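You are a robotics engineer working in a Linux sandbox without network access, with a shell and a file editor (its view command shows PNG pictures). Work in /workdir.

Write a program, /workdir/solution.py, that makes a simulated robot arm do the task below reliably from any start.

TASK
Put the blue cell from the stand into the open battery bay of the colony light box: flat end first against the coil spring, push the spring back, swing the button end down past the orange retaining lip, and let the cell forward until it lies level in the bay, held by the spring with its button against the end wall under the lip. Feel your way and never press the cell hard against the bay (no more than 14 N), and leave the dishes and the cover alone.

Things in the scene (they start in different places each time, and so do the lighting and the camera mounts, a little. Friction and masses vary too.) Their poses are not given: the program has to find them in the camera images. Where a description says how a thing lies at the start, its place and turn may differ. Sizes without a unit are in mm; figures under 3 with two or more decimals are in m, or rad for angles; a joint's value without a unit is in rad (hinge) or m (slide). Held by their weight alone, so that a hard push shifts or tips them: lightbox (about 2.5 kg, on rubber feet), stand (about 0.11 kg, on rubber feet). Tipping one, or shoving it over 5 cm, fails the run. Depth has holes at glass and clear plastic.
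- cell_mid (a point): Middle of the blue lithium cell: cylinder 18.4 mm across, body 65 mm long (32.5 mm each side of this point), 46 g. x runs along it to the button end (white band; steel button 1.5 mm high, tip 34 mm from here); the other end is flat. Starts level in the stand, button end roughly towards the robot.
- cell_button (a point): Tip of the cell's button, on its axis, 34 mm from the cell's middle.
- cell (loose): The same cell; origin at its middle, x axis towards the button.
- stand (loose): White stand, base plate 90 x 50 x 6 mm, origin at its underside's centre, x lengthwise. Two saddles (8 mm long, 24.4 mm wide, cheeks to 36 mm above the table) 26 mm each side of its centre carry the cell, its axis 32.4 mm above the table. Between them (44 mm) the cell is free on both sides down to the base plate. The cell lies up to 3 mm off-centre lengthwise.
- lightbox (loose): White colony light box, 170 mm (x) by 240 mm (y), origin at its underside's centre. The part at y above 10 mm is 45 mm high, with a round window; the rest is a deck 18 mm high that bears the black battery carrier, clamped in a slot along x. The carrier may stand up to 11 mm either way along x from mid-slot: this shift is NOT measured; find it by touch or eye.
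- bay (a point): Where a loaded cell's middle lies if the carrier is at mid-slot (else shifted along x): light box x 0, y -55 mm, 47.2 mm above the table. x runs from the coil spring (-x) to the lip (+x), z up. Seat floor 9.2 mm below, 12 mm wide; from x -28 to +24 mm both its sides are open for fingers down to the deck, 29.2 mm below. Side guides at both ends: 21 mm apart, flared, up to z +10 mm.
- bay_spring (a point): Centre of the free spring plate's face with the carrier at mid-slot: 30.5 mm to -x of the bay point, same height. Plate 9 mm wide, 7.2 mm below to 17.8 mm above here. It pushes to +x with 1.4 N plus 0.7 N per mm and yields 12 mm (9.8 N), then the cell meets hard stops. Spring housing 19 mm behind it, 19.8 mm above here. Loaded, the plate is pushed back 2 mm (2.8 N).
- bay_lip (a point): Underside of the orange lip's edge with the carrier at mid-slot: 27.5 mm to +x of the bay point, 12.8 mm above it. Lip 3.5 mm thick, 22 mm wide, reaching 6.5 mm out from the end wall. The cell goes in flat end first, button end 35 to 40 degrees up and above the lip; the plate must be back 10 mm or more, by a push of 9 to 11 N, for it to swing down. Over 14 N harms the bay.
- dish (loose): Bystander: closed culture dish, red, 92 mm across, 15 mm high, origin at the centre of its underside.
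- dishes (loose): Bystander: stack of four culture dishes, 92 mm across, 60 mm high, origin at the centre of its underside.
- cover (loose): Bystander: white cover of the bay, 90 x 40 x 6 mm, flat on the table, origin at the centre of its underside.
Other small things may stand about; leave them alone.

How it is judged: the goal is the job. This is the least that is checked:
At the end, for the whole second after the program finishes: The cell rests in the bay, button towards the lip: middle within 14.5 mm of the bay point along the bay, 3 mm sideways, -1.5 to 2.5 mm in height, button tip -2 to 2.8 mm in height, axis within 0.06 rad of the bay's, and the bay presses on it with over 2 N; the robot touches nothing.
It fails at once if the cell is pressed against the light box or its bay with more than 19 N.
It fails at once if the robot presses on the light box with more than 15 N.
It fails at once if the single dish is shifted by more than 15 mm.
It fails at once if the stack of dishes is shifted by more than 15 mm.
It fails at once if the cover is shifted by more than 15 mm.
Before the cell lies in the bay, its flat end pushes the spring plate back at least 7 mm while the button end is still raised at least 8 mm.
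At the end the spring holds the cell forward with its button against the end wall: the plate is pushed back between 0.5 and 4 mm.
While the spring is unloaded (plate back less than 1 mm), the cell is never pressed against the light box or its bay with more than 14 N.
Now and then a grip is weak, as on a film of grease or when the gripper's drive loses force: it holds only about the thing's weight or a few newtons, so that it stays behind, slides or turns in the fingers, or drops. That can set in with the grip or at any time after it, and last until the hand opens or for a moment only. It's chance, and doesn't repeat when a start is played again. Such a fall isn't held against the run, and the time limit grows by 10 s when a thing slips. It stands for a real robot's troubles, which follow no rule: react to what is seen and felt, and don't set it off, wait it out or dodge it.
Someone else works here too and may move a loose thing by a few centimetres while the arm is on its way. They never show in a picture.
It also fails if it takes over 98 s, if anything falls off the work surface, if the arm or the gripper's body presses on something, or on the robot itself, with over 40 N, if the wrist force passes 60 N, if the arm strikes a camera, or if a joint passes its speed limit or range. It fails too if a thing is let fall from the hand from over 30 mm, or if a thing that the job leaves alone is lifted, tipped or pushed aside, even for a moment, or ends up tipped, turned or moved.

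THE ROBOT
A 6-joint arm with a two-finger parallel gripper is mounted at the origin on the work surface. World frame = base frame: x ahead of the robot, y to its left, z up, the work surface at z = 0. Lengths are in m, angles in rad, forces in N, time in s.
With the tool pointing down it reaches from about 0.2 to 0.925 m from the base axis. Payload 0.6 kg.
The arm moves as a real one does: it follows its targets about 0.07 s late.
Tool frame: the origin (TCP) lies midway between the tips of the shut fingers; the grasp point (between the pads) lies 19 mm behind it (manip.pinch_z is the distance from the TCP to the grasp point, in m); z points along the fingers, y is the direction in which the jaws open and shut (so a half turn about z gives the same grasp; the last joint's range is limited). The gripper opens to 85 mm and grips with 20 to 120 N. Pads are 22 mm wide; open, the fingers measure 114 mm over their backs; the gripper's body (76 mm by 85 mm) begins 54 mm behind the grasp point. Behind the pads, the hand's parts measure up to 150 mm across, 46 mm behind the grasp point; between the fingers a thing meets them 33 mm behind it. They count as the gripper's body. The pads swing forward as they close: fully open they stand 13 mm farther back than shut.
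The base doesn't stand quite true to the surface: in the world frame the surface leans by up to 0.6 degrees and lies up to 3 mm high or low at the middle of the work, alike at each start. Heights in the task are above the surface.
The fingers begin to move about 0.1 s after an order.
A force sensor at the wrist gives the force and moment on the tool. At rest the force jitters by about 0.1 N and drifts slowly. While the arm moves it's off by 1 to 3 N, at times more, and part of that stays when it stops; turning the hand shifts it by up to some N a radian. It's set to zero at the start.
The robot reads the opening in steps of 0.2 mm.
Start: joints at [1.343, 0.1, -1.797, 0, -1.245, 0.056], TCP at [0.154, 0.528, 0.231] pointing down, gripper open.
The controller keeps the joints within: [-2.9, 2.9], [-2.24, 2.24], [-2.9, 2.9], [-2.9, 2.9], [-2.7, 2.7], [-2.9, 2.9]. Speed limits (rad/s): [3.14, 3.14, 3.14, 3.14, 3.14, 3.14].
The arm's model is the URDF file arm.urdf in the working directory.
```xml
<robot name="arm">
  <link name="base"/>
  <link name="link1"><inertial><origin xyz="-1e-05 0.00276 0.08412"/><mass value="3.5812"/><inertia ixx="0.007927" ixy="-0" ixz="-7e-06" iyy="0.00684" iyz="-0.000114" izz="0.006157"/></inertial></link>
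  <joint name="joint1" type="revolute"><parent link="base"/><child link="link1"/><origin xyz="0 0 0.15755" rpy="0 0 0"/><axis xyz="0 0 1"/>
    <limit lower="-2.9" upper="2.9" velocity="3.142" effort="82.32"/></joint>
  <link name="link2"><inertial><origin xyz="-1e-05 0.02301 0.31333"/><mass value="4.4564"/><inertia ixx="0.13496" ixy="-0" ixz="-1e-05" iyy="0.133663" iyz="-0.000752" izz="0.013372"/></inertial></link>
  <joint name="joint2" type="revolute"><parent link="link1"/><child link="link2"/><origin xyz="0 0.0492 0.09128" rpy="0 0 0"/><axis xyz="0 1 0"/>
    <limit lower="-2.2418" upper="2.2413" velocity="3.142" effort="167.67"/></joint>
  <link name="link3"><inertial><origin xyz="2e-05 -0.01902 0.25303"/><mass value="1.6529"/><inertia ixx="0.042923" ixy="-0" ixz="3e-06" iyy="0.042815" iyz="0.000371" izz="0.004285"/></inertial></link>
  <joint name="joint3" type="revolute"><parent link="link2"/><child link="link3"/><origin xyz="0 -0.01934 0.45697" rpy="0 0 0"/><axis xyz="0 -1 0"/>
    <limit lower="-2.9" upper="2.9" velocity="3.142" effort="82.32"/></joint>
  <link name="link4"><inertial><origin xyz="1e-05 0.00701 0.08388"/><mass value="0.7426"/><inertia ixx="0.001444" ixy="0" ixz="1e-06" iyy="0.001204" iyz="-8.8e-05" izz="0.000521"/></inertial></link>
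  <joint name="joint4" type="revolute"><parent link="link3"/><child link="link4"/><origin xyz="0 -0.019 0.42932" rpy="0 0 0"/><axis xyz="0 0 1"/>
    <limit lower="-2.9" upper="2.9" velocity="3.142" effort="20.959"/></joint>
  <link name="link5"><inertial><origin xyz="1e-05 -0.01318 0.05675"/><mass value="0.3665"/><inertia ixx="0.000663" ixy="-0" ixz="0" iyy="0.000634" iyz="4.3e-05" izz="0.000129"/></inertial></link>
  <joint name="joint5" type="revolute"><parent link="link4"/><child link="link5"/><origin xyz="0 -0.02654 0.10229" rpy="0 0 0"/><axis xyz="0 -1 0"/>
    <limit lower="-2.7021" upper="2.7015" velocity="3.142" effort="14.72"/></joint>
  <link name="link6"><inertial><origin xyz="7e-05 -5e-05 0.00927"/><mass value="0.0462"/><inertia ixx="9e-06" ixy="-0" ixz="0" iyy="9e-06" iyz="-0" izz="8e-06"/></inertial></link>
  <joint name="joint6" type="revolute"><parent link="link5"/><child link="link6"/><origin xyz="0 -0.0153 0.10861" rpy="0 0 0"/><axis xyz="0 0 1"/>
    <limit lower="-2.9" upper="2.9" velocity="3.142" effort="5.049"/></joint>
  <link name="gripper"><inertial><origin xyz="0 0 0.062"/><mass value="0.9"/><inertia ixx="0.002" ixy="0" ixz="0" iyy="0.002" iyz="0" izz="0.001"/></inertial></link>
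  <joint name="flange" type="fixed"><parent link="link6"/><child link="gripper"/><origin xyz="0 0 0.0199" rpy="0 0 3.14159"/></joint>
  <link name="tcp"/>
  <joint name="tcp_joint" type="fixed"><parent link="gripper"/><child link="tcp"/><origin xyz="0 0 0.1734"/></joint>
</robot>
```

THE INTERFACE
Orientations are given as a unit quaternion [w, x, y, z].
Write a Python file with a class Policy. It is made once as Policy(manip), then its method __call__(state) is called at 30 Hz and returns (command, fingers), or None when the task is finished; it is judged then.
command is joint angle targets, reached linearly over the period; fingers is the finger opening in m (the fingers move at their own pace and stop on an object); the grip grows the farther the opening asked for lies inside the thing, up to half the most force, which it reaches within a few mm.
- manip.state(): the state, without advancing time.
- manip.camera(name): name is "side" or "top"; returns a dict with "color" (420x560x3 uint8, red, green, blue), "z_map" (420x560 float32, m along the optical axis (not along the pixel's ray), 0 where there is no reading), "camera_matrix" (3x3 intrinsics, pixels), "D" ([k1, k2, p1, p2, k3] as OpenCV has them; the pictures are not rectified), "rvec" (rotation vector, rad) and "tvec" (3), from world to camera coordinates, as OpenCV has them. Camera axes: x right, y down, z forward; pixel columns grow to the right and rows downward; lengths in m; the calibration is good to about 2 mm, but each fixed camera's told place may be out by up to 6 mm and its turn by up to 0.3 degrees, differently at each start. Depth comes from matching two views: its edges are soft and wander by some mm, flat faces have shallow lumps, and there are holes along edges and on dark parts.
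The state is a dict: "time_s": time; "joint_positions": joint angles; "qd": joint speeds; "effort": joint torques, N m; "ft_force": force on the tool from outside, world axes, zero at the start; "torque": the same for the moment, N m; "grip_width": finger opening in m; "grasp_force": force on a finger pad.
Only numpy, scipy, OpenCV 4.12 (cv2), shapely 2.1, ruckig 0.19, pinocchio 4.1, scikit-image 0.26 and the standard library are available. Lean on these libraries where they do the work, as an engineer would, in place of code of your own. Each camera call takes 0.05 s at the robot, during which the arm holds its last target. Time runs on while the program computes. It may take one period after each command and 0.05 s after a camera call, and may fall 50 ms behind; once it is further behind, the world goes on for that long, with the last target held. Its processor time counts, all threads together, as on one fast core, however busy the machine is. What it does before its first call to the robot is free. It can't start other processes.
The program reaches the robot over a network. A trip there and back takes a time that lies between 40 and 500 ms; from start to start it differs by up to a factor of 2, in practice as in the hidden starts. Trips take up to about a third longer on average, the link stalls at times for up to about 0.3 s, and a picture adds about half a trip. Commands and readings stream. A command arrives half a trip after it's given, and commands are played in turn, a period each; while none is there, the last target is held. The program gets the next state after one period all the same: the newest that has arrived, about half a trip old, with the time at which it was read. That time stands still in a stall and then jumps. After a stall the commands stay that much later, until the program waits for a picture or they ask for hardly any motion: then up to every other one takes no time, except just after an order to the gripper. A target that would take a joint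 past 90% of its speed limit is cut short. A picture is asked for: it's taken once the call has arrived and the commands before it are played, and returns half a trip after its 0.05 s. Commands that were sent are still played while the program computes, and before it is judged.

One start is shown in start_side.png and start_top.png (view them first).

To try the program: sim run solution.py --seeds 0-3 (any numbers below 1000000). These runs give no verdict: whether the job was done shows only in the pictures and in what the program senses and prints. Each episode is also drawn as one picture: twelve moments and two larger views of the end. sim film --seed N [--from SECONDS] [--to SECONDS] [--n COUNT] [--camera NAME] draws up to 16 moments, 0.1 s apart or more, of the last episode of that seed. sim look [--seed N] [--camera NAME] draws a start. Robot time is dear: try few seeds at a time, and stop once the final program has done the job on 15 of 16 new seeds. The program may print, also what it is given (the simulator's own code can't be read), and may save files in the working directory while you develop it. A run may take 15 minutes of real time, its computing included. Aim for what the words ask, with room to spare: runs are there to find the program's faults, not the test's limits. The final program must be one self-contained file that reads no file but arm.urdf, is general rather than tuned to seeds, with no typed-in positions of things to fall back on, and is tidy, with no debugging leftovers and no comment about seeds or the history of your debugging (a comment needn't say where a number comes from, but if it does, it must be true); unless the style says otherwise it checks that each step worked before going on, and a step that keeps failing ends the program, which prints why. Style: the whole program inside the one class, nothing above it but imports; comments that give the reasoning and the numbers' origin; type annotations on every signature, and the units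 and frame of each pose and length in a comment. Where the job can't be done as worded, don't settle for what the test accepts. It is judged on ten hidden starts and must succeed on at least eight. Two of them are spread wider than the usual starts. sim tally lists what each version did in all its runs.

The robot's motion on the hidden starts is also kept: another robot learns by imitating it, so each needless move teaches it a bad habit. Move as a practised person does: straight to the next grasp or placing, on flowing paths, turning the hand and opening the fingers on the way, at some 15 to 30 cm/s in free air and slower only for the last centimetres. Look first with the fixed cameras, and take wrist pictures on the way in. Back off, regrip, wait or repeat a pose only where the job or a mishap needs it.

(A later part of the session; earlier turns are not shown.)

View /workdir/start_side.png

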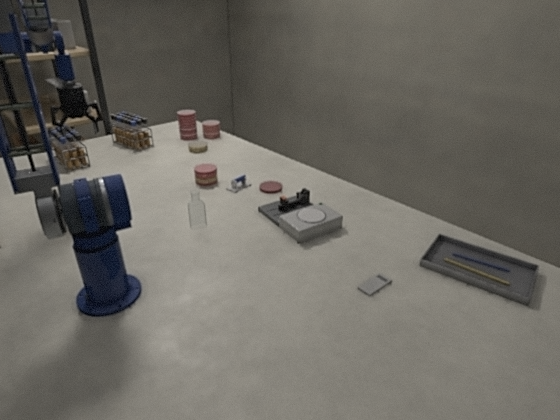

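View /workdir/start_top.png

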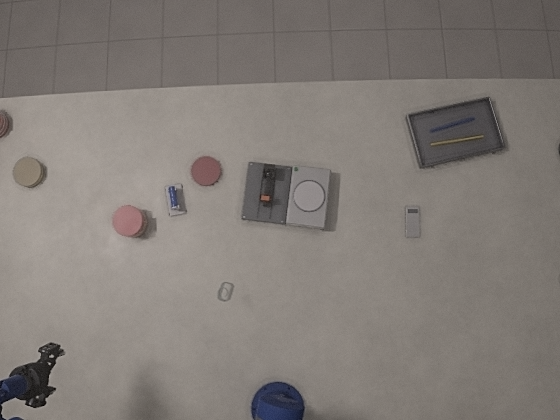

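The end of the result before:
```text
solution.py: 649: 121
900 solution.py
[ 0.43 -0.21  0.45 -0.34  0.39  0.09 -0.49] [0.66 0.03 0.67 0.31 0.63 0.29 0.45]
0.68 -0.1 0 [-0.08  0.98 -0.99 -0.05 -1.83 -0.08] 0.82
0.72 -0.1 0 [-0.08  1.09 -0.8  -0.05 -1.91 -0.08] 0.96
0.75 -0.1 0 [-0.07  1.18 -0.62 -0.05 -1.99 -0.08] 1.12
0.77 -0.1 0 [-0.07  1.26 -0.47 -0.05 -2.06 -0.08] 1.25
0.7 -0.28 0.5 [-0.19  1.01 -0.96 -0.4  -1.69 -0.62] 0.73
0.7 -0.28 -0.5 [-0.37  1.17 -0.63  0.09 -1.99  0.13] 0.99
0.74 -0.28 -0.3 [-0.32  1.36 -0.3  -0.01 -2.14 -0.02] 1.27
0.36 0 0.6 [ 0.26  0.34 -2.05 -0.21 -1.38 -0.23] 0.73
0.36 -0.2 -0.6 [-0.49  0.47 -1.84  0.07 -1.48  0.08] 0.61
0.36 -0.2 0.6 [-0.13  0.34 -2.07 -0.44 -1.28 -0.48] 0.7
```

```bash
cd /workdir; sed -n 1,470p solution.py
```

```bash
cd /workdir; sed -n 470,900p solution.py
```

```text
from collections.abc import Callable, Generator, Iterator
from typing import Any

import cv2
import numpy as np
import pinocchio as pin
import ruckig
import shapely
from scipy.interpolate import BPoly
from scipy.ndimage import distance_transform_edt, map_coordinates, uniform_filter
from scipy.optimize import least_squares
from scipy.spatial.transform import Rotation


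class Policy:
    """Loads the cell into the light box's battery bay.

    The top camera, registered on the hand's own outline, places the cell and the bay to a millimetre or two.
    The spring, the seat and the end wall are then found by feel. The job is a generator: each yield is one period.

    Units are m, rad, N and s, unless a comment says mm or px. Frames:
      table  the world frame, leant and lowered so that the work surface is z = 0; used unless another is named.
      bay    origin at a loaded cell's middle, x towards the lip, z up.
      tool   origin at the TCP, z along the fingers, y along the jaws' travel.
    A pose is [x, y, z, heading, tilt] in the table frame. Heading is where the cell's button points, tilt is how
    far it is raised. A hand pose is the TCP's place, with the angles of a cell held square in the fingers.
    A corner is [x, y, z, tilt] in the bay frame: the top of the held cell's flat end, which meets the spring plate.
    """

    DT = 1 / 30  # s, control period
    ATTEMPTS = 6

    # How the base stands to the surface, alike at each start; measured by touching it at three points.
    SURFACE_LEAN = (-0.0003, -0.0089, 0.0)  # rad, rotation vector, world frame
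    SURFACE_HEIGHT = -0.0069  # m, world z of the surface's plane at the base axis

    # From the task's description.
    RADIUS, HALF = 0.0092, 0.0325  # m, the cell's radius and half its body's length
    STAND_Z, BAY_Z = 0.0324, 0.0472  # m, the cell's axis above the table in the stand and in the bay
    PLATE_X = -0.0305  # m, bay frame: the free spring plate
    LIP_X, LIP_TOP = 0.0275, 0.0163  # m, bay frame: the lip's upper edge
    TILT = np.radians(38)  # within the 35 to 40 degrees asked for
    CLEAR = np.radians(23.5)  # from this tilt on the button end is above the lip: sin = (9.2 + 16.3) / 65
    PUSH = 9.1  # N: the plate is 11 mm back, between the 10 mm needed and the hard stops at 12 mm
    TOO_HARD = 12.5  # N, short of the 14 N that harm the bay

    # Measured in pictures and force traces.
    LIP_MIDDLE = 0.035  # m, bay frame: x of the middle of the orange patch
    SIDE_BIAS = 0.0005  # m, bay frame: y of the guides' middle found by touch, on average, from that seen
    BLUE_OFFSET = 0.002  # m from the middle of the cell's blue part to its true middle, towards the white band
    SPRING_FELT = 620.0  # N/m: the 0.7 N/mm spring in series with the fingers
    ARM_GIVE = 0.00024  # m/N by which the arm falls short of its target when it pushes along the bay
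    SENSOR = 0.197  # m from the TCP back to the point about which the wrist's moment is read
    SAG = 0.735  # N m, the moment of the hand's and cell's weight, per sine of the tilt
    SWING_DRIFT = (0.0018, 0.0022)  # m per sine of the tilt that the loaded corner strays back and down in the swing

    SWING_Z = RADIUS + 0.0015  # m, bay frame: the corner's height, within the 3.6 mm play between seat and lip
    OPEN, READY, LOOSE, SHUT = 0.085, 0.034, 0.025, 0.008  # m, finger openings

    class Mishap(Exception):
        """A step went wrong; another attempt may work."""

    class Hopeless(Exception):
        """Nothing more can be tried."""

    def __init__(self, manip: Any) -> None:
        self.manip = manip
        self.model = pin.buildModelFromUrdf("arm.urdf")
        self.data = self.model.createData()
        self.tcp = self.model.getFrameId("tcp")
        self.table = pin.SE3(pin.exp3(np.array(self.SURFACE_LEAN)), np.array([0, 0, self.SURFACE_HEIGHT]))
        self.steps: Iterator[None] | None = None
        self.fingers = self.OPEN  # m, opening asked for
        self.holding = False
        self.slackened = False  # whether the pads' force has dipped since they closed
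        self.unsure = False  # whether the cell may not lie level: gripped in the bay, or its seat not felt
        self.depth = 0.0  # m from the TCP back to the held cell's axis
        self.corner = self.entry()  # the corner asked for while loading
        self.stride = np.zeros(5)  # change of the target pose in the last period
        self.drag = 0.0  # N, friction felt on top of the spring's force
        self.tare = np.zeros(4)  # what wrench() reads with nothing touched
        self.rays: np.ndarray | None = None  # top camera frame: each pixel's ray, scaled to z = 1
        self.mount: pin.SE3 | None = None  # the top camera, levelled on the surface
        self.fix = np.zeros(4)  # its further correction: x, y (m), turn about z (rad), focal length (share)
        self.sightings: list[tuple] = []  # a point of the hand (m), where it showed (px) and how surely (px)
        self.top: dict = {}  # the pictures that the two poses below rest on
        self.side: dict = {}
        self.cell: np.ndarray | None = None  # pose of the cell's middle when last seen
        self.bay: np.ndarray | None = None  # pose of the bay frame
        self.lip_area = 0.0  # px, the whole lip's area in the top picture

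    def __call__(self, state: dict) -> tuple[np.ndarray, float] | None:
        """Returns joint targets (rad) and the finger opening (m), or None at the end."""
        self.sense(state)
        if self.steps is None:
            self.joints = np.array(state["joint_positions"])
            self.home, self.target = self.pose.copy(), self.pose.copy()  # hand poses: the first, and that asked for
            self.steps = self.job()
        before = self.target
        try:
            next(self.steps)
            self.joints = self.solve(self.target)
        except StopIteration:
            return None
        except self.Hopeless as reason:
            print(f"Giving up: {reason}.")
            return None
        self.stride = self.target - before
        return self.joints, self.fingers

    # ------------------------------------------------------------------ the job

    def job(self) -> Iterator[None]:
        """Looks, picks and loads until a picture shows the cell in its place."""
        self.top, self.side = self.shoot("top"), self.shoot("side")
        self.register(self.top, 0.4)  # the hand is in the picture's corner, and seen aslant
        self.update_bay()
        self.cell = None if self.bay is None else self.find_cell()
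        if self.cell is None:
            raise self.Hopeless("the cell or the light box is not in sight")
        yield from self.approach()
        for _ in range(self.ATTEMPTS):
            lookout = self.cell
            try:
                in_bay = self.in_bay(self.cell[:3])
                square = yield from self.pick()
                self.unsure = in_bay
                if square:
                    if not in_bay:
                        yield from self.carry()
                    lookout = self.bay
                    yield from self.enter()
                    yield from self.load()
                    if self.unsure or self.slackened:
                        yield from self.press_home()
                elif in_bay:  # wedged, or leaning too steeply to be placed well: it is left at an easy lean
                    yield from self.back_out() if self.cell[4] < self.CLEAR else self.enter()
                else:
                    yield from self.set_down()
                    lookout = self.target
            except self.Mishap as mishap:
                print(f"At {self.state['time_s']:.1f} s {mishap}.")
                yield from self.brake()
            yield from self.let_go()
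            yield from self.look_for_cell(lookout)
            if self.is_loaded():
                print("The cell lies in the bay.")
                return
        raise self.Hopeless(f"the cell is not in the bay after {self.ATTEMPTS} attempts")

    def approach(self) -> Iterator[None]:
        """Brings the open hand just over the cell, registers the top camera on it there and sees what has moved."""
        hover = self.backed(self.cell, 0.045)
        try:
            yield from self.travel(self.backed(hover, 0.08), hover)
        except self.Mishap as mishap:
            raise self.Hopeless(mishap) from mishap
        side, top = self.shoot("side"), self.shoot("top")
        if not self.register(top, 0.15):
            print("The hand's outline is unclear over the cell; relying on the first picture.")
        # The hand now hides the cell from above. It is placed anew in the first picture and followed from the side.
        cell = self.find_cell()
        cell = None if cell is None else self.follow(side, cell, [(-0.04, 0.04, -0.015, 0.015, 0.002)])
        self.top, self.side = top, side
        self.update_bay()
        if cell is None:
            print("The cell is no longer where it was.")
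            yield from self.look_for_cell(self.cell)
        else:
            self.cell = cell

    def look_for_cell(self, near: np.ndarray) -> Iterator[None]:
        """Draws the empty hand out of the top camera's way and finds the cell, expected near a pose."""
        for view in (self.aside(near), self.home):
            try:
                yield from self.travel(self.backed(self.target, 0.05), self.backed(self.target, 0.1), view)
            except self.Mishap as mishap:
                raise self.Hopeless(mishap) from mishap
            self.top = self.shoot("top")
            cell = self.find_cell()
            if cell is not None:
                self.cell = cell
                if not self.in_bay(cell[:3]) and self.update_bay():
                    self.side = self.shoot("side")
                return
        raise self.Hopeless("the cell is nowhere in sight")

    def pick(self) -> Generator[None, None, bool]:
        """Grips the cell. Returns whether it sits squarely enough in the fingers to be loaded."""
        grasp, opening, square = self.plan_grasp()
        self.fingers = opening
        # The last centimetres run along the fingers, however far to the side the hand starts.
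        rise = self.target[2] - grasp[2]
        yield from self.travel(self.backed(grasp, rise), self.backed(grasp, rise / 2), grasp, speed=0.2)
        if not (yield from self.grip(self.SHUT if opening < 0.05 else 2 * self.HALF - 0.01)):
            raise self.Mishap("the fingers got no firm hold of the cell")
        return square

    def plan_grasp(self) -> tuple[np.ndarray, float, bool]:
        """Returns a hand pose for the cell, the opening (m) to come with, and whether that grasp is fit for loading."""
        cell = self.cell
        if cell[2] == self.STAND_Z:
            self.depth = 0.013  # any deeper, and the fingertips would come within 5 mm of the lip
            return self.backed(cell, -self.depth), self.READY, True
        self.depth = self.RADIUS - 0.0025  # the fingertips stay 2.5 mm above what the cell rests on
        if self.in_bay(cell[:3]):
            return self.backed(cell, -self.depth), self.READY, self.CLEAR < cell[4] < np.radians(35)
        # A fallen cell may point where the last joint can't follow; it is then taken the other way round.
        ahead = self.facing(cell)
        follows = abs(cell[3] - ahead) < 2.5
        across = cell if follows else np.r_[cell[:3], self.nearest(cell[3] + np.pi, ahead), -cell[4]]
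        options = [(self.backed(across, -self.depth), self.READY, follows and cell[4] == 0)]
        # Against a wall only its ends are free. At that opening the pads stand 7 mm farther back.
        turned = min((self.nearest(cell[3] + turn, ahead) for turn in (-np.pi / 2, np.pi / 2)),
                     key=lambda heading: abs(heading - ahead))
        for shift in (0.0, -0.006, 0.006):
            place = cell[:3] + shift * self.axes(turned)[:, 0] - [0, 0, self.depth + 0.007]
            options.append((np.r_[place, turned, 0], self.OPEN, False))
        crowding = [self.crowding(pose, opening) for pose, opening, _ in options]
        return options[0 if crowding[0] < 0.002 else int(np.argmin(crowding))]

    def grip(self, opening: float) -> Generator[None, None, bool]:
        """Closes the fingers to an opening (m) inside the cell; returns whether they press on it properly."""
        self.fingers, self.slackened = opening, False
        for _ in range(round(1.5 / self.DT)):
            if self.state["grasp_force"] > 45:  # N; a sound grip gives 58
                self.holding = self.state["grip_width"] > opening + 0.0035
                break
            if self.state["grip_width"] > opening + 0.014:
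                self.tare = self.wrench()
            yield
        return self.holding

    def let_go(self) -> Iterator[None]:
        """Opens the fingers only a little, so that they fence the cell in until it has settled."""
        self.holding = False
        if self.fingers == 0:  # the shut fingertips hold nothing
            return
        self.fingers = self.LOOSE if self.fingers < 0.05 else self.OPEN
        yield from self.wait(1.0, lambda: self.state["grip_width"] > self.fingers - 0.003)

    def carry(self) -> Iterator[None]:
        """Takes the cell to just over the bay, tilting it on the way, and sees if the light box has been moved."""
        hover = self.hand_at(self.entry()) + [0, 0, 0.04, 0, 0]
        yield from self.travel(self.backed(self.target, 0.05), self.backed(self.target, 0.11),
                               hover + [0, 0, 0.04, 0, 0], hover)
        # The lip and the top of the box's high part show from the side, under the hand.
        faces = [(0.02, 0.05, -0.015, 0.015, self.LIP_TOP), (-0.1, 0.1, 0.06, 0.18, 0.045 - self.BAY_Z)]
        bay = self.follow(self.shoot("side"), self.bay, faces)
        if bay is not None:
            self.bay = bay
            return
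        print("The light box is no longer where it was.")
        yield from self.travel(self.target + [0, 0.12, 0.01, 0, 0])
        self.top = self.shoot("top")
        if not self.update_bay():
            raise self.Hopeless("the light box is not in sight")

    def set_down(self) -> Iterator[None]:
        """Lays an awkwardly held cell on a free patch of the table, pointing as the bay does, for a new grasp."""
        spot = self.free_spot()
        ahead = self.facing(spot)
        heading = np.clip(self.nearest(self.target[3] + self.bay[3] - self.cell[3], ahead), ahead - 2.3, ahead + 2.3)
        lowest = self.RADIUS + self.target[2] - self.cell[2] + 0.0005  # m, the TCP's z with the cell just clear
        low = np.r_[spot, lowest + 0.005, heading, 0]
        yield from self.travel(self.backed(self.target, 0.12), self.backed(low, 0.18), self.backed(low, 0.12), low)
        yield from self.wait(0.3)
        rest = self.force[2]
        while self.target[2] > lowest and self.force[2] - rest < 3:
            self.target = self.backed(self.target, -0.004 * self.DT)
            yield

    # ------------------------------------------------------------------ loading by feel

    def entry(self) -> np.ndarray:
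        """The corner from which the push starts: 5 mm short of where the camera puts the plate."""
        return np.array([self.PLATE_X + 0.005, 0, self.SWING_Z, self.TILT])

    def enter(self) -> Iterator[None]:
        """Brings the tilted cell's flat end down in front of the plate."""
        entry = self.hand_at(self.entry())
        rise = np.array([0, 0, max(self.target[2] - entry[2], 0), 0, 0])
        yield from self.travel(entry + rise, entry + rise / 2, entry, speed=0.1)
        self.corner = self.entry()

    def load(self) -> Iterator[None]:
        """Pushes the spring back, swings the cell down and lets it forward under the lip."""
        try:
            if self.slackened:
                raise self.Mishap("the grip has slackened, so the cell may have shifted")
            plate = yield from self.find_plate()
            yield from self.push(0.008, 0.014, plate - 0.0115)  # 10.5 mm for the spring and 1 mm for the fingers
            for _ in range(3):
                if (yield from self.swing(0.0)):
                    break
                # Below the lip's top, its edge stops a slipping cell within 2 mm and the spring wedges it there.
                if self.pose[4] > self.CLEAR - 0.03:
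                    raise self.Mishap("the cell slid in the fingers during the swing")
                print("The cell slipped against the lip; gripping it anew.")
                yield from self.regrip()
                yield from self.push(0.003, 0.006)
            else:
                raise self.Mishap("the cell keeps slipping")
        except self.Mishap:
            if self.holding:
                yield from self.back_out()
            raise
        yield from self.settle()

    def step(self, along: float, up: float = 0.0) -> Iterator[None]:
        """Moves the corner for one period at the given speeds (m/s, bay frame), watching the grip and the force."""
        # Yielding sideways lets the guides centre the cell.
        self.corner[:3] += np.array([along, self.give(self.felt()[1][1], 0.7), up]) * self.DT
        self.target = self.hand_at(self.corner)
        yield
        self.check_hold()
        if np.linalg.norm(self.felt()[1]) > self.TOO_HARD:
            raise self.Mishap("the cell met something hard in the bay")

    @staticmethod
    def give(force: float, band: float) -> float:
        """The speed (m/s) at which to yield to a force beyond a dead band (N); steady at 7 N/mm and 0.5 s of delay."""
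        return 0.0002 * (force - np.clip(force, -band, band))

    def find_plate(self) -> Generator[None, None, float]:
        """Creeps up to the plate, taking the sensor's zero in the gap before it. Returns its x (m, bay frame)."""
        start, free = self.corner[0], []
        self.tare = self.wrench()
        while True:
            at, force = self.felt()
            # The readings trail the commands: at first they show the hand still coming down.
            if abs(at[2] - self.corner[2]) < 0.003:
                if at[0] > start - 0.0015:
                    free.append(self.wrench())
                    self.tare = np.median(free, axis=0)
                elif force[0] > 1.8:  # N, past the spring's preload of 1.4
                    return at[0] + (force[0] - 1.4) / self.SPRING_FELT
            if self.corner[0] < self.PLATE_X - 0.011:
                raise self.Mishap("the spring was not felt")
            yield from self.step(-0.006)

    def push(self, speed: float, reach: float, past: float = np.inf) -> Iterator[None]:
        """Pushes the plate back with PUSH and past an x (m, bay frame), at up to a speed (m/s), within a reach (m)."""
        end = self.felt()[0][0] - reach - self.PUSH * self.ARM_GIVE
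        foremost = -np.inf
        while True:
            at, force = self.felt()
            # Where the spring's line meets zero force (m, bay frame) stays put as long as the cell is held fast.
            origin = at[0] + force[0] / self.SPRING_FELT
            foremost = max(foremost, origin)
            # A cell that rubs on a side guide needs up to 2 N more for the same travel.
            self.drag = np.clip(self.SPRING_FELT * (origin - past) - self.PUSH, 0, 2.0)
            needed = self.PUSH + self.drag
            if force[0] > needed - 0.5:  # the commands under way add the rest
                return
            if self.slackened or origin < foremost - 0.003 or self.corner[0] < end:
                raise self.Mishap("the cell slid in the fingers instead of pushing the spring")
            # Aiming from the measured place and force keeps the link's delay out of the loop.
            goal = origin - needed * (1 / self.SPRING_FELT + self.ARM_GIVE)
            yield from self.step(-np.clip(5 * (self.corner[0] - goal), 0.0007, speed), self.give(force[2], 1.0))

    def swing(self, tilt: float) -> Generator[None, None, bool]:
        """Turns the cell to a tilt about its corner, keeping the spring back. Returns False if the grip gives way."""
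        start = self.corner[3]
        for turned in self.ramp(tilt - start, 0.18, 0.3):
            force = self.felt()[1]
            if self.slackened or force[0] < 6:
                return False
            drift = np.multiply(self.SWING_DRIFT, np.sin(self.corner[3]) - np.sin(start + turned)) / self.DT
            self.corner[3] = start + turned
            # The spring is ten times softer than the rest, so it takes a quicker correction. Yielding up and down
            # lets the corner rest on one spot of the plate instead of scraping along it.
            yield from self.step(drift[0] + 4 * self.give(force[0] - self.PUSH, self.drag),
                                 drift[1] + self.give(force[2], 2.0))
        return True

    def regrip(self) -> Iterator[None]:
        """Opens and closes the fingers on the cell, with the hand back where it was when the slip was felt."""
        self.corner, self.unsure = self.felt()[0], True
        yield from self.let_go()
        yield from self.travel(self.hand_at(self.corner), speed=0.03)
        if not (yield from self.grip(self.SHUT)):
            raise self.Mishap("the fingers got no firm hold of the cell")

    def settle(self) -> Iterator[None]:
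        """Lets the level cell forward until the end wall takes the spring's force, and presses it onto its seat."""
        start = self.felt()[0][0]
        yield from self.ease_forward()
        if self.felt()[0][0] < start + 0.006:  # the wall is 9 mm on
            print("The spring's force went too soon; gripping the cell anew.")
            yield from self.regrip()
        # Pressing on neither end keeps their friction under 3 N, so that 4 N is the seat.
        while (force := self.felt()[1])[2] < 4 and self.corner[2] > self.RADIUS - 0.003:
            yield from self.step(2 * self.give(force[0] - 0.5, 0), -0.0012)
        self.unsure |= force[2] < 4

    def ease_forward(self) -> Iterator[None]:
        """Follows the spring forward until the cell no longer feels it, sinking to 1 mm above the seat on the way."""
        end = self.corner[0] + 0.016
        while self.corner[0] < end:
            at, force = self.felt()
            if force[0] < 1.2:
                return
            # Where the spring will be down to the 2.8 N it has with the button at the wall; from there on, slowly.
            wall = at[0] + (force[0] - 2.8) / self.SPRING_FELT - 2.8 * self.ARM_GIVE
            sink = np.clip(2 * (self.RADIUS + 0.001 - self.corner[2]), -0.002, 0)
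            yield from self.step(np.clip(5 * (wall - self.corner[0]), 0.0015, 0.008), sink)

    def press_home(self) -> Iterator[None]:
        """Levels a loaded cell that may have one end a little high, with the shut fingertips on its middle."""
        yield from self.let_go()
        back = self.bay + [0, 0, self.RADIUS, 0, 0]  # the hand pose with the fingertips on the seated cell
        yield from self.travel(self.backed(back, 0.008), speed=0.1)
        self.fingers = 0.0
        yield from self.wait(1.0, lambda: self.state["grip_width"] < 0.002)
        rest = self.force[2]
        yield from self.travel(self.backed(back, 0.003), speed=0.03)
        while self.force[2] - rest < 4.5 and self.target[2] > back[2] - 0.003:  # N; the ends' friction is about 3
            self.target = self.backed(self.target, -0.0012 * self.DT)
            yield

    def back_out(self) -> Iterator[None]:
        """Frees a cell that didn't go in, raised and clear of the spring, so that let go it will lean on the lip."""
        # Going back to where the last reading was taken undoes the commands that were under way since.
        at, force = self.felt()
        self.corner = at - [np.clip(force[0], 0, self.PUSH) * self.ARM_GIVE, 0, 0, 0]
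        self.target = self.hand_at(self.corner)
        yield from self.wait(0.8, lambda: np.linalg.norm(self.felt()[1]) < 11)
        if at[3] < self.CLEAR + 0.05:
            yield from self.push(0.003, 0.006)
            if not (yield from self.swing(np.radians(32))):
                return
        while self.felt()[1][0] > 2.5 and self.corner[0] < self.PLATE_X:  # N; the commands under way do the rest
            yield from self.step(0.007)

    def hand_at(self, corner: np.ndarray) -> np.ndarray:
        """The hand pose that puts the held cell at a corner."""
        point = self.bay[:3] + self.axes(self.bay[3]) @ corner[:3]
        reach = self.axes(self.bay[3], corner[3]) @ [self.HALF, 0, -self.RADIUS - self.depth]
        return np.r_[point + reach, self.bay[3], corner[3]]

    def wrench(self) -> np.ndarray:
        """The wrist's force (N) and its moment about y without that of the hand's weight (N m), in the bay frame."""
        axes = self.axes(self.bay[3])
        return np.r_[self.force @ axes, self.state["torque"] @ axes[:, 1] - self.SAG * np.sin(self.pose[4])]

    def felt(self) -> tuple[np.ndarray, np.ndarray]:
        """The measured corner, and the force on it (N, bay frame)."""
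        point = self.tool.act(np.array([self.HALF, 0, -self.RADIUS - self.depth]))
        _, side, up, moment = self.wrench() - self.tare
        # The moment is much steadier in motion than the force reading, so the push is worked out from it.
        lever = (point - self.tool.act(np.array([0, 0, -self.SENSOR]))) @ self.axes(self.bay[3])
        return np.r_[self.in_bay_frame(point), self.pose[4]], np.array([(moment + lever[0] * up) / lever[2], side, up])

    # ------------------------------------------------------------------ moving

    def travel(self, *poses: np.ndarray, speed: float = 0.28) -> Iterator[None]:
        """Flows along the Bezier curve that hand poses span, to the last of them, at up to a speed (m/s)."""
        curve = BPoly(np.array([self.target, *poses])[:, None], [0, 1])
        knots = np.linspace(0, 1, 200)
        # A radian of turning counts as 0.15 m of path.
        arc = np.r_[0, np.linalg.norm(np.diff(curve(knots), axis=0) * [1, 1, 1, 0.15, 0.15], axis=1).cumsum()]
        forces = []
        for pose in curve(np.interp(self.ramp(arc[-1], speed, 0.7), arc, knots)):
            self.target = pose
            yield
            self.check_hold()
            # The reading errs by a few newtons in motion, wanders as the hand turns and jumps as the fingers close.
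            forces.append(self.force)
            if len(forces) > 6 and np.linalg.norm(np.median(forces[-3:], 0) - np.median(forces[-30:], 0)) > 8:
```

```text
            if len(forces) > 6 and np.linalg.norm(np.median(forces[-3:], 0) - np.median(forces[-30:], 0)) > 8:
                self.target = self.pose
                yield from self.wait(0.1)
                raise self.Mishap("the hand met something on its way")

    def ramp(self, length: float, speed: float, acceleration: float) -> np.ndarray:
        """The distance covered after each period of a jerk-limited move from rest to rest (m or rad)."""
        wish, plan = ruckig.InputParameter(1), ruckig.Trajectory(1)
        wish.target_position, wish.max_velocity = [length], [speed]
        wish.max_acceleration, wish.max_jerk = [acceleration], [6 * acceleration]
        ruckig.Ruckig(1).calculate(wish, plan)
        times = np.minimum(np.arange(self.DT, plan.duration + 1.01 * self.DT, self.DT), plan.duration)
        return np.array([plan.at_time(time)[0][0] for time in times])

    def brake(self) -> Iterator[None]:
        """Lets an interrupted move run out smoothly."""
        stride = self.stride
        if np.linalg.norm(stride[:3]) > 0.001:
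            for share in np.linspace(0.85, 0.1, 6):
                self.target = self.target + share * stride
                yield

    def wait(self, seconds: float, done: Callable[[], bool] = lambda: False) -> Iterator[None]:
        """Holds still until done, for so many seconds at most."""
        for _ in range(round(seconds / self.DT)):
            if done():
                return
            yield

    def check_hold(self) -> None:
        """Watches the grip. On the cell the fingers stay 7 mm wider than asked; without it they close up."""
        if self.holding:
            self.slackened |= self.state["grasp_force"] < 35
            if self.state["grip_width"] < self.fingers + 0.0035:
                self.holding = False
                raise self.Mishap("the cell slipped out of the fingers")

    def backed(self, pose: np.ndarray, distance: float) -> np.ndarray:
        """A pose drawn back along the fingers by a distance (m)."""
        return np.r_[pose[:3] + distance * self.axes(*pose[3:5])[:, 2], pose[3:5]]

    def aside(self, near: np.ndarray) -> np.ndarray:
        """A hand pose 0.11 m left of the top camera's line of sight to a pose: the forearm is on the hand's left."""
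        place = near[:2] + 0.115 * (self.mount.translation[:2] - near[:2]) + [0, 0.11]
        return np.r_[place, 0.14, self.target[3], 0]

    # ------------------------------------------------------------------ kinematics

    @staticmethod
    def axes(heading: float, tilt: float = 0.0) -> np.ndarray:
        """The axes of a cell with these angles, as columns: x towards the button, z up when it is level."""
        return Rotation.from_euler("ZY", [heading, -tilt]).as_matrix()

    @staticmethod
    def facing(place: np.ndarray) -> float:
        """The heading that points from a place at the base; the last joint is at mid-range there."""
        return np.arctan2(place[1], place[0]) + np.pi

    @staticmethod
    def nearest(angle: float, to: float) -> float:
        """An angle with whole turns added to bring it nearest to another."""
        return to + (angle - to + np.pi) % (2 * np.pi) - np.pi

    def forward(self, joints: np.ndarray) -> pin.SE3:
        """The tool frame in the world frame."""
        pin.framesForwardKinematics(self.model, self.data, joints)
        return self.data.oMf[self.tcp].copy()

    def solve(self, pose: np.ndarray) -> np.ndarray:
        """The joint angles for a hand pose, by Newton's method from the last ones."""
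        goal = self.table * pin.SE3(self.axes(*pose[3:]) * [-1, 1, -1], pose[:3].copy())
        joints = self.joints
        for _ in range(20):
            now = self.forward(joints)
            error = np.r_[goal.translation - now.translation, pin.log3(goal.rotation @ now.rotation.T)]
            if np.abs(error).max() < 1e-6 and (abs(joints) < self.model.upperPositionLimit - 0.02).all():
                return joints
            jacobian = pin.computeFrameJacobian(self.model, self.data, joints, self.tcp, pin.LOCAL_WORLD_ALIGNED)
            joints = joints + np.linalg.lstsq(jacobian, error, rcond=None)[0]
        raise self.Hopeless("the arm can't reach there")

    def sense(self, state: dict) -> None:
        """Takes the tool frame, the hand pose and the force (N) from a state, all in the table frame."""
        self.state = state
        self.tool = self.table.actInv(self.forward(np.array(state["joint_positions"])))
        place, along = self.tool.translation, -self.tool.rotation[:, 0]
        heading = self.nearest(np.arctan2(along[1], along[0]), self.facing(place))
        self.pose = np.r_[place, heading, np.arcsin(along[2])]
        self.force = self.table.rotation.T @ state["ft_force"]

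    # ------------------------------------------------------------------ cameras

    def shoot(self, name: str) -> dict:
        """Takes a picture and adds "mount", the camera's frame, and "rgb", in which the bare table is (1, 1, 1)."""
        picture = dict(self.manip.camera(name), name=name)
        self.sense(self.manip.state())
        told = pin.SE3(cv2.Rodrigues(picture["rvec"])[0], np.array(picture["tvec"], float).ravel())
        picture["mount"] = self.table.actInv(told.inverse())
        if name == "top":
            self.level(picture)
        x, y = np.mgrid[0.2:0.75:0.02, -0.4:0.5:0.02]
        table = self.project(picture, np.dstack([x, y, 0 * x]))
        white = [np.median(self.sample(picture["color"][..., channel], table, 0)) for channel in range(3)]
        picture["rgb"] = picture["color"] / np.float32(white)
        return picture

    def level(self, picture: dict) -> None:
        """Corrects the top camera's lean and height on the surface; adds "height" (m above it, NaN in holes)."""
        depth, mount = picture["z_map"], picture["mount"]
        if self.rays is None:
            pixels = np.indices(depth.shape, dtype=np.float32)[::-1].reshape(2, -1).T.copy()
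            rays = cv2.undistortPoints(pixels[:, None], picture["camera_matrix"], picture["D"])
            self.rays = np.dstack([rays.reshape(*depth.shape, 2), np.ones_like(depth)])
        seen = self.rays * depth[..., None]
        points = seen[::3, ::3].reshape(-1, 3) @ mount.rotation.T + mount.translation
        points = points[(abs(points - [0.5, 0, 0]) < [0.3, 0.6, 0.03]).all(axis=1)]
        terms = np.c_[points[:, :2], np.ones(len(points))]
        flat = np.ones(len(points), bool)
        for band in (0.012, 0.008, 0.007, 0.007):  # m; depth scatters by 3 mm
            plane = np.linalg.lstsq(terms[flat], points[flat, 2], rcond=None)[0]
            flat = abs(terms @ plane - points[:, 2]) < band
        mount = pin.SE3(pin.exp3(np.array([-plane[1], plane[0], 0])), np.array([0, 0, -plane[2]])) * mount
        picture["height"] = np.where(depth > 0, seen @ mount.rotation[2] + mount.translation[2], np.nan)
        # The camera doesn't move, so all its pictures share the first one's frame, and with it the registration.
        if self.mount is None:
            self.mount = mount
        picture["mount"] = self.mount

    def lens(self, picture: dict, fix: np.ndarray | None = None) -> tuple[pin.SE3, np.ndarray]:
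        """A picture's camera frame and matrix, corrected as far as is known, or with a trial fix."""
        mount, matrix = picture["mount"], picture["camera_matrix"].copy()
        if picture["name"] == "top":
            fix = self.fix if fix is None else fix
            mount = pin.SE3(self.axes(fix[2]) @ mount.rotation, mount.translation + [fix[0], fix[1], 0])
            matrix[[0, 1], [0, 1]] *= 1 + fix[3]
        return mount, matrix

    def project(self, picture: dict, points: np.ndarray, fix: np.ndarray | None = None) -> np.ndarray:
        """The pixels (column, row) of points (m)."""
        mount, matrix = self.lens(picture, fix)
        local = (np.reshape(points, (-1, 3)) - mount.translation) @ mount.rotation
        return cv2.projectPoints(local, np.zeros(3), np.zeros(3), matrix, picture["D"])[0][:, 0]

    def locate(self, picture: dict, pixels: np.ndarray, height: float) -> np.ndarray:
        """The points (m) at a height (m) that pixels show."""
        mount, matrix = self.lens(picture)
        rays = cv2.undistortPoints(np.array(pixels, float).reshape(-1, 1, 2), matrix, picture["D"])[:, 0]
        rays = np.c_[rays, np.ones(len(rays))] @ mount.rotation.T
        return mount.translation + rays * (height - mount.translation[2]) / rays[:, 2:]

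    def heights(self, points: np.ndarray) -> np.ndarray:
        """The heights (m) that the top picture shows in the directions of points (m)."""
        return self.sample(self.top["height"], self.project(self.top, points), 0).reshape(points.shape[:-1])

    @staticmethod
    def sample(image: np.ndarray, pixels: np.ndarray, order: int = 1) -> np.ndarray:
        """An image's values at pixels (column, row)."""
        return map_coordinates(image, [pixels[..., 1], pixels[..., 0]], order=order)

    def edges(self, image: np.ndarray, pixels: np.ndarray, normals: np.ndarray,
              reach: float) -> tuple[np.ndarray, np.ndarray, np.ndarray]:
        """How far (px) along each normal the image brightens most, and its values before and beyond that."""
        steps = np.arange(-reach, reach + 0.1, 0.25)
        profile = self.sample(image, pixels[:, None] + normals[:, None] * steps[:, None])
        rise = np.diff(profile, axis=1)
        weight = np.clip(rise - 0.4 * rise.max(axis=1, keepdims=True), 0, None) + 1e-9
        return weight @ (steps[1:] - 0.125) / weight.sum(axis=1), profile[:, 2], profile[:, -1]

    def hand_outline(self, picture: dict) -> tuple[np.ndarray, np.ndarray]:
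        """Pixels on the outline that the fully open hand should have, and their outward normals."""
        def drum(radius: float, *ends: float) -> list:
            turn = np.linspace(0, 2 * np.pi, 40, endpoint=False)
            return [[(radius * np.cos(angle), radius * np.sin(angle), z) for angle in turn for z in ends]]

        def links(*corners: tuple[float, float, float]) -> list:
            return [[(sx * x, sy * y, z) for x, y, z in corners for sx in (-1, 1)] for sy in (-1, 1)]

        def silhouette(parts: list) -> shapely.Geometry:
            solids = [np.array(part) / 1000 @ self.tool.rotation.T + self.tool.translation for part in parts]
            return shapely.union_all([shapely.multipoints(self.project(picture, solid)).convex_hull for solid in solids])

        # Tool frame, mm. The body and the fingers' outer links were fitted to pictures of the hand at known poses;
        # the wrist, the inner links and the pads are only rough, and serve to mask what they may hide.
        exact = silhouette(drum(36.5, -169.5, -126)
                           + links((12.6, 52, -108), (12.6, 67.3, -108), (12.1, 64, -60), (12.1, 72.9, -60)))
        rough = silhouette(drum(27, -170, -300) + links((21, 0, -130), (21, 44, -125), (21, 56, -58), (21, 0, -75))
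                           + links((13, 40, -60), (13, 57, -60), (13, 57, -18), (13, 40, -11))).buffer(1)
        rims = [part.exterior for part in shapely.get_parts(shapely.orient_polygons(exact))]
        behind, pixels, ahead = (
            np.vstack([shapely.get_coordinates(rim.interpolate((np.arange(rim.length) + step) % rim.length))
                       for rim in rims]) for step in (-1.2, 0, 1.2))
        chord = np.linalg.norm(ahead - behind, axis=1)  # short at corners, which blur rounds off
        normals = (ahead - behind)[:, ::-1] * [1, -1] / chord[:, None]
        keep = (chord > 2.3) & ~shapely.contains_xy(rough, *pixels.T)
        return pixels[keep], normals[keep]

    def hand_shift(self, picture: dict) -> np.ndarray | None:
        """How far (px) the black hand shows from where it should, or None if too little of its outline is clear."""
        red = picture["rgb"][..., 0]  # the red dishes are as bright as the table in this channel
        pixels, normals = self.hand_outline(picture)
        shifts = np.mgrid[-7:8, -7:8].reshape(2, -1).T[:, None]  # px; covers the 6 mm and 0.3 degrees
        inner, outer = (self.sample(red, pixels + shifts + side * normals).clip(0.3, 0.7) for side in (-1.2, 1.2))
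        shift = shifts[(outer - inner).sum(axis=1).argmax(), 0]
        for _ in range(3):
            offset, inside, outside = self.edges(red, pixels + shift, normals, 2.5)
            good = (inside < 0.5) & (outside > 0.7)
            if good.sum() < 15 or np.linalg.eigvalsh(normals[good].T @ normals[good])[0] < 1.5:
                return None
            shift = shift + least_squares(lambda more: normals[good] @ more - offset[good], [0, 0],
                                          loss="cauchy", f_scale=0.3).x
        return shift

    def register(self, picture: dict, error: float) -> bool:
        """Refits the top camera to all sightings of the hand, with this one of some error (px), if it shows."""
        shift = self.hand_shift(picture)
        if shift is None:
            return False
        centre = self.tool.act(np.array([0, 0, -0.12]))  # m, tool frame: amid the parts that make the outline
        self.sightings.append((centre, self.project(picture, centre)[0] + shift, [error]))
        points, seen, errors = map(np.array, zip(*self.sightings))
        # Pictures of the hand all over the table put the focal length 0.25 % above the one told.
        usual, spread = np.array([0, 0, 0, 0.0025]), np.array([0.01, 0.01, 0.003, 0.001])
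        self.fix = least_squares(
            lambda fix: np.r_[((self.project(picture, points, fix) - seen) / errors).ravel(), (fix - usual) / spread],
            self.fix, x_scale=spread).x
        return True

    # ------------------------------------------------------------------ finding things

    @staticmethod
    def blobs(mask: np.ndarray, least: int, most: int) -> Iterator[tuple[np.ndarray, np.ndarray]]:
        """The rows and columns of each patch of a fitting area (px), with a rim of one pixel."""
        count, labels, stats, _ = cv2.connectedComponentsWithStats(mask.astype(np.uint8))
        for label in range(1, count):
            if least <= stats[label, cv2.CC_STAT_AREA] <= most:
                yield np.nonzero(cv2.dilate((labels == label).astype(np.uint8), np.ones((3, 3))))

    def find_cell(self) -> np.ndarray | None:
        """The cell's pose, from the blue patch of its size in the top picture; None if it is hidden, even in part."""
        rgb, height = self.top["rgb"], self.top["height"]
        blue = rgb[..., 2] - rgb[..., 0]
        by_arm = cv2.dilate((height > 0.11).astype(np.uint8), np.ones((3, 3))) > 0
        found = []
        for rows, columns in self.blobs(blue > 0.13, 45, 260):
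            pixels, seen = np.c_[columns, rows], height[rows, columns]
            share = blue[rows, columns] / np.percentile(blue[rows, columns], 80)
            core = (share > 0.7) & np.isfinite(seen)
            if core.sum() < 15 or by_arm[rows, columns].sum() > 3:
                continue
            weight = np.clip(2 * share - 0.5, 0, 1)
            z = np.percentile(seen[core], 60) - 0.0063  # m; soft depth edges read the cell's back 3 mm low
            points = self.locate(self.top, pixels, z)
            spread, directions = np.linalg.eigh(np.cov(points[:, :2].T, aweights=weight, ddof=0))
            width, length = np.sqrt(12 * spread)
            # Leaning steeply it looks half as long. Other blue things are flatter, longer or out of reach.
            if 0.013 < width < 0.028 < length < 0.072 and z > 0.004 and 0.2 < np.hypot(*points[0, :2]) < 0.85:
                along = np.r_[directions[:, 1], 0]
                slope = np.polyfit(points[core] @ along, seen[core], 1)[0]
                found.append((abs(length - 0.059) + abs(width - 0.02),
                              self.cell_pose(np.average(pixels, axis=0, weights=weight), z, along, slope)))
        return min(found, key=lambda entry: entry[0])[1] if found else None

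    def cell_pose(self, pixel: np.ndarray, z: float, along: np.ndarray, slope: float) -> np.ndarray:
        """The cell's pose, given its blue part's middle (px), height (m), direction either way, and slope that way."""
        rough = self.locate(self.top, pixel, z)[0]
        if self.in_bay(rough) and abs(along @ self.axes(self.bay[3])[:, 0]) > 0.97:
            return self.pose_in_bay(pixel, z)
        # Depth tells the slope only to about 0.07, and a resting place's height is better known than seen.
        tilt = np.arctan(slope) if abs(slope) > 0.22 else 0.0
        on_box = (abs(self.in_bay_frame(rough)[:2] - [0, 0.055]) < [0.096, 0.12]).all()
        for rest in () if on_box or tilt else (self.RADIUS, self.STAND_Z):
            z = rest if abs(z - rest) < 0.004 else z
        # The button end is white and goes on for some mm beyond the blue; the flat end does neither.
        axis, across = along * np.cos(tilt) + [0, 0, np.sin(tilt)], np.cross(along, [0, 0, 1])
        back = self.locate(self.top, pixel, z + 0.007)[0]
        patch = np.array([a * axis + b * across for a in (0.031, 0.0325, 0.034) for b in (-0.003, 0, 0.003)])
        ends = np.array([back + patch, back - patch])
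        white = self.sample(self.top["rgb"][..., 0], self.project(self.top, ends)).reshape(2, -1).mean(axis=1)
        raised = np.nan_to_num(self.heights(ends) - ends[..., 2]).mean(axis=1)
        evidence = (white[0] - white[1]) / 0.1 + (raised[0] - raised[1]) / 0.004
        sign = 1 if (-along @ rough if z == self.STAND_Z else evidence) > 0 else -1  # in the stand it faces the robot
        heading = self.nearest(np.arctan2(sign * along[1], sign * along[0]), self.facing(rough))
        return np.r_[self.cell_middle(pixel, z, sign * axis), heading, sign * tilt]

    def cell_middle(self, pixel: np.ndarray, z: float, axis: np.ndarray) -> np.ndarray:
        """The middle (m) of a cell at a height (m) and with an axis, whose blue is centred on a pixel."""
        # The camera sees the cell's back, on average a quarter of pi radii nearer than the axis.
        towards = self.mount.translation - self.locate(self.top, pixel, z)[0]
        towards -= (towards @ axis) * axis
        offset = np.pi / 4 * self.RADIUS * towards / np.linalg.norm(towards) - self.BLUE_OFFSET * axis
        return np.r_[(self.locate(self.top, pixel, z + offset[2])[0] - offset)[:2], z]

    def pose_in_bay(self, pixel: np.ndarray, z: float) -> np.ndarray:
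        """The pose of a cell that lies along the bay, given its blue part's middle (px) and height (m)."""
        axes, raised = self.axes(self.bay[3]), z - self.BAY_Z
        # With the flat end on the seat or just above it, the height tells the tilt roughly.
        tilt = np.arcsin(np.clip(raised / self.HALF, 0, 0.36))
        x = self.in_bay_frame(self.cell_middle(pixel, z, self.axes(self.bay[3], tilt)[:, 0]))[0]
        if raised < 0.0055 or x < -0.001:  # held between the guides by the spring
            return np.r_[self.bay[:3] + axes @ [x, 0, raised], self.bay[3], tilt]
        # It stands on the seat and leans on the lip's edge, so its place along the bay fixes tilt and height.
        tilts = np.radians(np.arange(24, 48, 0.1))
        xs = (self.LIP_X - (self.LIP_TOP + self.RADIUS) / np.tan(tilts)
              + self.HALF * np.cos(tilts) - self.RADIUS * np.sin(tilts))
        for _ in range(4):
            tilt = np.interp(x, xs, tilts)
            z = self.BAY_Z - self.RADIUS + self.HALF * np.sin(tilt) + self.RADIUS * np.cos(tilt)
            middle = self.cell_middle(pixel, z, self.axes(self.bay[3], tilt)[:, 0])
            x = self.in_bay_frame(middle)[0]
        return np.r_[middle, self.bay[3], tilt]

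    def in_bay_frame(self, point: np.ndarray) -> np.ndarray:
        """A point (m) in the bay frame."""
        return (point - self.bay[:3]) @ self.axes(self.bay[3])

    def in_bay(self, point: np.ndarray) -> bool:
        """Whether a cell with its middle at a point (m) is in the bay, loaded or not."""
        return bool((abs(self.in_bay_frame(point) - [0.005, 0, 0.008]) < [0.021, 0.007, 0.016]).all())

    def is_loaded(self) -> bool:
        """Whether the cell lies low in the bay with its white band under the lip; wedged, the band shows before it."""
        def redness(xs: np.ndarray) -> float:
            back = np.array([[x, y, self.RADIUS] for x in xs for y in (-0.003, 0, 0.003)])  # m, bay frame
            pixels = self.project(self.top, self.bay[:3] + back @ self.axes(self.bay[3]).T)
            return self.sample(self.top["rgb"][..., 0], pixels).mean()

        # Pictures of loaded cells gave up to 0.1, those of wedged ones 0.3 or more.
        white = redness(np.linspace(0.021, 0.024, 3)) - redness(np.linspace(-0.015, 0.009, 9))
        return self.in_bay(self.cell[:3]) and self.cell[2] < self.BAY_Z + 0.0045 and white < 0.2

    def update_bay(self) -> bool:
        """Places the bay by the orange lip, which shifts with the carrier, and the box's edges, if they show."""
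        rgb, lip_z = self.top["rgb"], self.BAY_Z + self.LIP_TOP
        orange = (rgb[..., 0] - rgb[..., 2] > 0.2) & (rgb[..., 1] - rgb[..., 2] > 0.04)
        found = []
        for rows, columns in self.blobs(orange & ~(abs(self.top["height"] - lip_z) > 0.02), 20, 90):
            # Brightness is sharper than colour in these pictures, and the lip is bright on black.
            red = rgb[rows, columns, 0]
            weight = np.clip((red / np.percentile(red, 85) - 0.4) / 0.45, 0, 1)
            lip = np.average(self.locate(self.top, np.c_[columns, rows], lip_z), axis=0, weights=weight)
            heading, _ = self.match_box(lip, np.arange(0, 2 * np.pi, 0.12))
            heading, misfit = self.match_box(lip, heading + np.arange(-0.12, 0.12, 0.015))
            if misfit < 0.0075 and weight.sum() > 0.85 * self.lip_area:  # a partly hidden lip would mislead
                found.append((misfit, lip, heading, weight.sum()))
        if not found:
            return False
        _, lip, heading, area = min(found, key=lambda entry: entry[0])
        self.lip_area = self.lip_area or area
        for _ in range(3):
            heading += self.box_skew(lip, heading)
        place = lip + self.axes(heading) @ [-self.LIP_MIDDLE, self.SIDE_BIAS, 0]
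        self.bay = np.r_[place[:2], self.BAY_Z, self.nearest(heading, self.facing(place)), 0]
        return True

    def match_box(self, lip: np.ndarray, headings: np.ndarray) -> tuple[float, float]:
        """The heading at which the box's shape about the lip (m) fits the heights best, and the mean misfit (m)."""
        x, y = np.mgrid[-0.105:0.115:0.012, -0.09:0.21:0.012].reshape(2, -1)  # m, bay frame
        x, y = x[abs(y) > 0.02], y[abs(y) > 0.02]  # leaves out the carrier
        z = ((abs(x) < 0.085) & (y > -0.065) & (y < 0.175)) * np.where(y > 0.065, 0.045, 0.018)
        shape = np.c_[x - self.LIP_MIDDLE, y, z]
        seen = self.heights(np.array([shape @ self.axes(heading).T + [*lip[:2], 0] for heading in headings]))
        misfit = np.where(seen > 0.11, 0.007, np.fmin(abs(seen - z), 0.015)).mean(axis=1)  # the arm tells nothing
        return headings[misfit.argmin()], misfit.min()

    def box_skew(self, lip: np.ndarray, heading: float) -> float:
        """The angle between a heading and the two long edges of the dark deck, which flank the lip (m)."""
        axes, run, lines = self.axes(heading), np.linspace(-0.068, 0.068, 45), []
        for side, z in ((1, 0.045), (-1, 0.018)):
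            points = np.r_[lip[:2], z] + np.outer(run - self.LIP_MIDDLE, axes[:, 0]) + side * 0.065 * axes[:, 1]
            pixels = self.project(self.top, points)
            outward = self.project(self.top, points + side * 0.001 * axes[:, 1]) - pixels
            scale = np.linalg.norm(outward, axis=1)  # px per mm
            offset, inside, outside = self.edges(self.top["rgb"][..., 1], pixels, outward / scale[:, None], 3.5)
            good = (outside - inside > 0.1) & ~(self.heights(points) > 0.07)
            lines.append((1000 * run[good], (side * offset / scale)[good]))  # mm along, mm across
        fit = least_squares(lambda p: np.concatenate([p[i] + p[2] * x - y for i, (x, y) in enumerate(lines)]),
                            np.zeros(3), loss="cauchy", f_scale=0.5).x
        return fit[2]

    def follow(self, side: dict, pose: np.ndarray, faces: list[tuple]) -> np.ndarray | None:
        """Where a thing that had a pose in the last side picture is in a new one; None if it can't be matched.

        Its faces are level rectangles (x from, x to, y from, y to, z), in m in the frame of the pose.
        """
        local = [np.mgrid[x0:x1:0.003, y0:y1:0.003, z:z + 1].reshape(3, -1).T for x0, x1, y0, y1, z in faces]
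        anchor = pose[:3] + self.axes(pose[3]) @ local[0].mean(axis=0)
        # Roughly, by a patch at and below the first face: the hand is above it.
        u, v = np.rint(self.project(side, anchor)[0]).astype(int)
        match = cv2.matchTemplate(side["color"][v - 20:v + 30, u - 40:u + 41],
                                  self.side["color"][v - 4:v + 14, u - 14:u + 15], cv2.TM_CCOEFF_NORMED)
        was, now = self.locate(side, [(u, v), np.add(cv2.minMaxLoc(match)[3], (u - 26, v - 16))], anchor[2])
        # Then closely, on fine detail only, which the arm's soft shadows leave alone.
        old, new = (cv2.GaussianBlur(grey, (0, 0), 0.8) - cv2.GaussianBlur(grey, (0, 0), 2.5)
                    for grey in (self.side["rgb"][..., 1], side["rgb"][..., 1]))
        points = np.vstack(local)

        def looks(image: np.ndarray, move: np.ndarray) -> np.ndarray:
            placed = pose[:3] + [move[0], move[1], 0] + points @ self.axes(pose[3] + move[2]).T
            return self.sample(image, self.project(side, placed))

        before = looks(old, np.zeros(3))
        move = least_squares(lambda move: looks(new, move) - before, np.r_[(now - was)[:2], 0], loss="cauchy",
                             f_scale=0.02, x_scale=[1, 1, 10], ftol=1e-4, max_nfev=12).x
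        likeness = np.corrcoef(looks(new, move), before)[0, 1]
        if likeness < 0.75:
            return None
        # What is within the match's own scatter counts as no change.
        shifted, turned = np.hypot(move[0], move[1]) > 0.002, abs(move[2]) > 0.03
        return pose + shifted * np.array([move[0], move[1], 0, turned * move[2], 0])

    def crowding(self, grasp: np.ndarray, opening: float) -> float:
        """How far (m), on average, things stand up into the way of the worse finger at a hand pose and opening (m)."""
        x, y = np.mgrid[-0.011:0.012:0.0037, 0:0.013:0.003].reshape(2, -1)  # m, a fingertip's footprint
        floor = self.cell[2] - self.RADIUS
        tips = np.array([np.c_[x, side * (opening / 2 + y), 0 * x] for side in (-1, 1)])
        seen = self.heights(tips @ self.axes(grasp[3]).T + [*grasp[:2], floor + 0.01])
        return np.clip(np.nan_to_num(seen - floor - 0.003, nan=0.01), 0, None).mean(axis=1).max()

    def free_spot(self) -> np.ndarray:
        """The place [x, y] (m) nearest the hand with 9 cm of bare table all round, well within the arm's reach."""
        grid = 0.005  # m
        x, y = np.mgrid[0.2:0.85:grid, -0.5:0.6:grid]
        seen = self.heights(np.dstack([x, y, 0 * x]))
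        # Glass shows as holes. Averaging over 2 cm keeps noise and single holes from counting.
        bare = uniform_filter(np.nan_to_num(seen, nan=0.015), 4) < 0.0045
        room = grid * distance_transform_edt(np.pad(bare, 1))[1:-1, 1:-1]
        fits = (room > 0.09) & (abs(np.hypot(x, y) - 0.52) < 0.18)
        if not fits.any():
            raise self.Hopeless("there is no room to lay the cell down")
        spots = np.c_[x[fits], y[fits]]
        return spots[np.linalg.norm(spots - self.target[:2], axis=1).argmin()]
```

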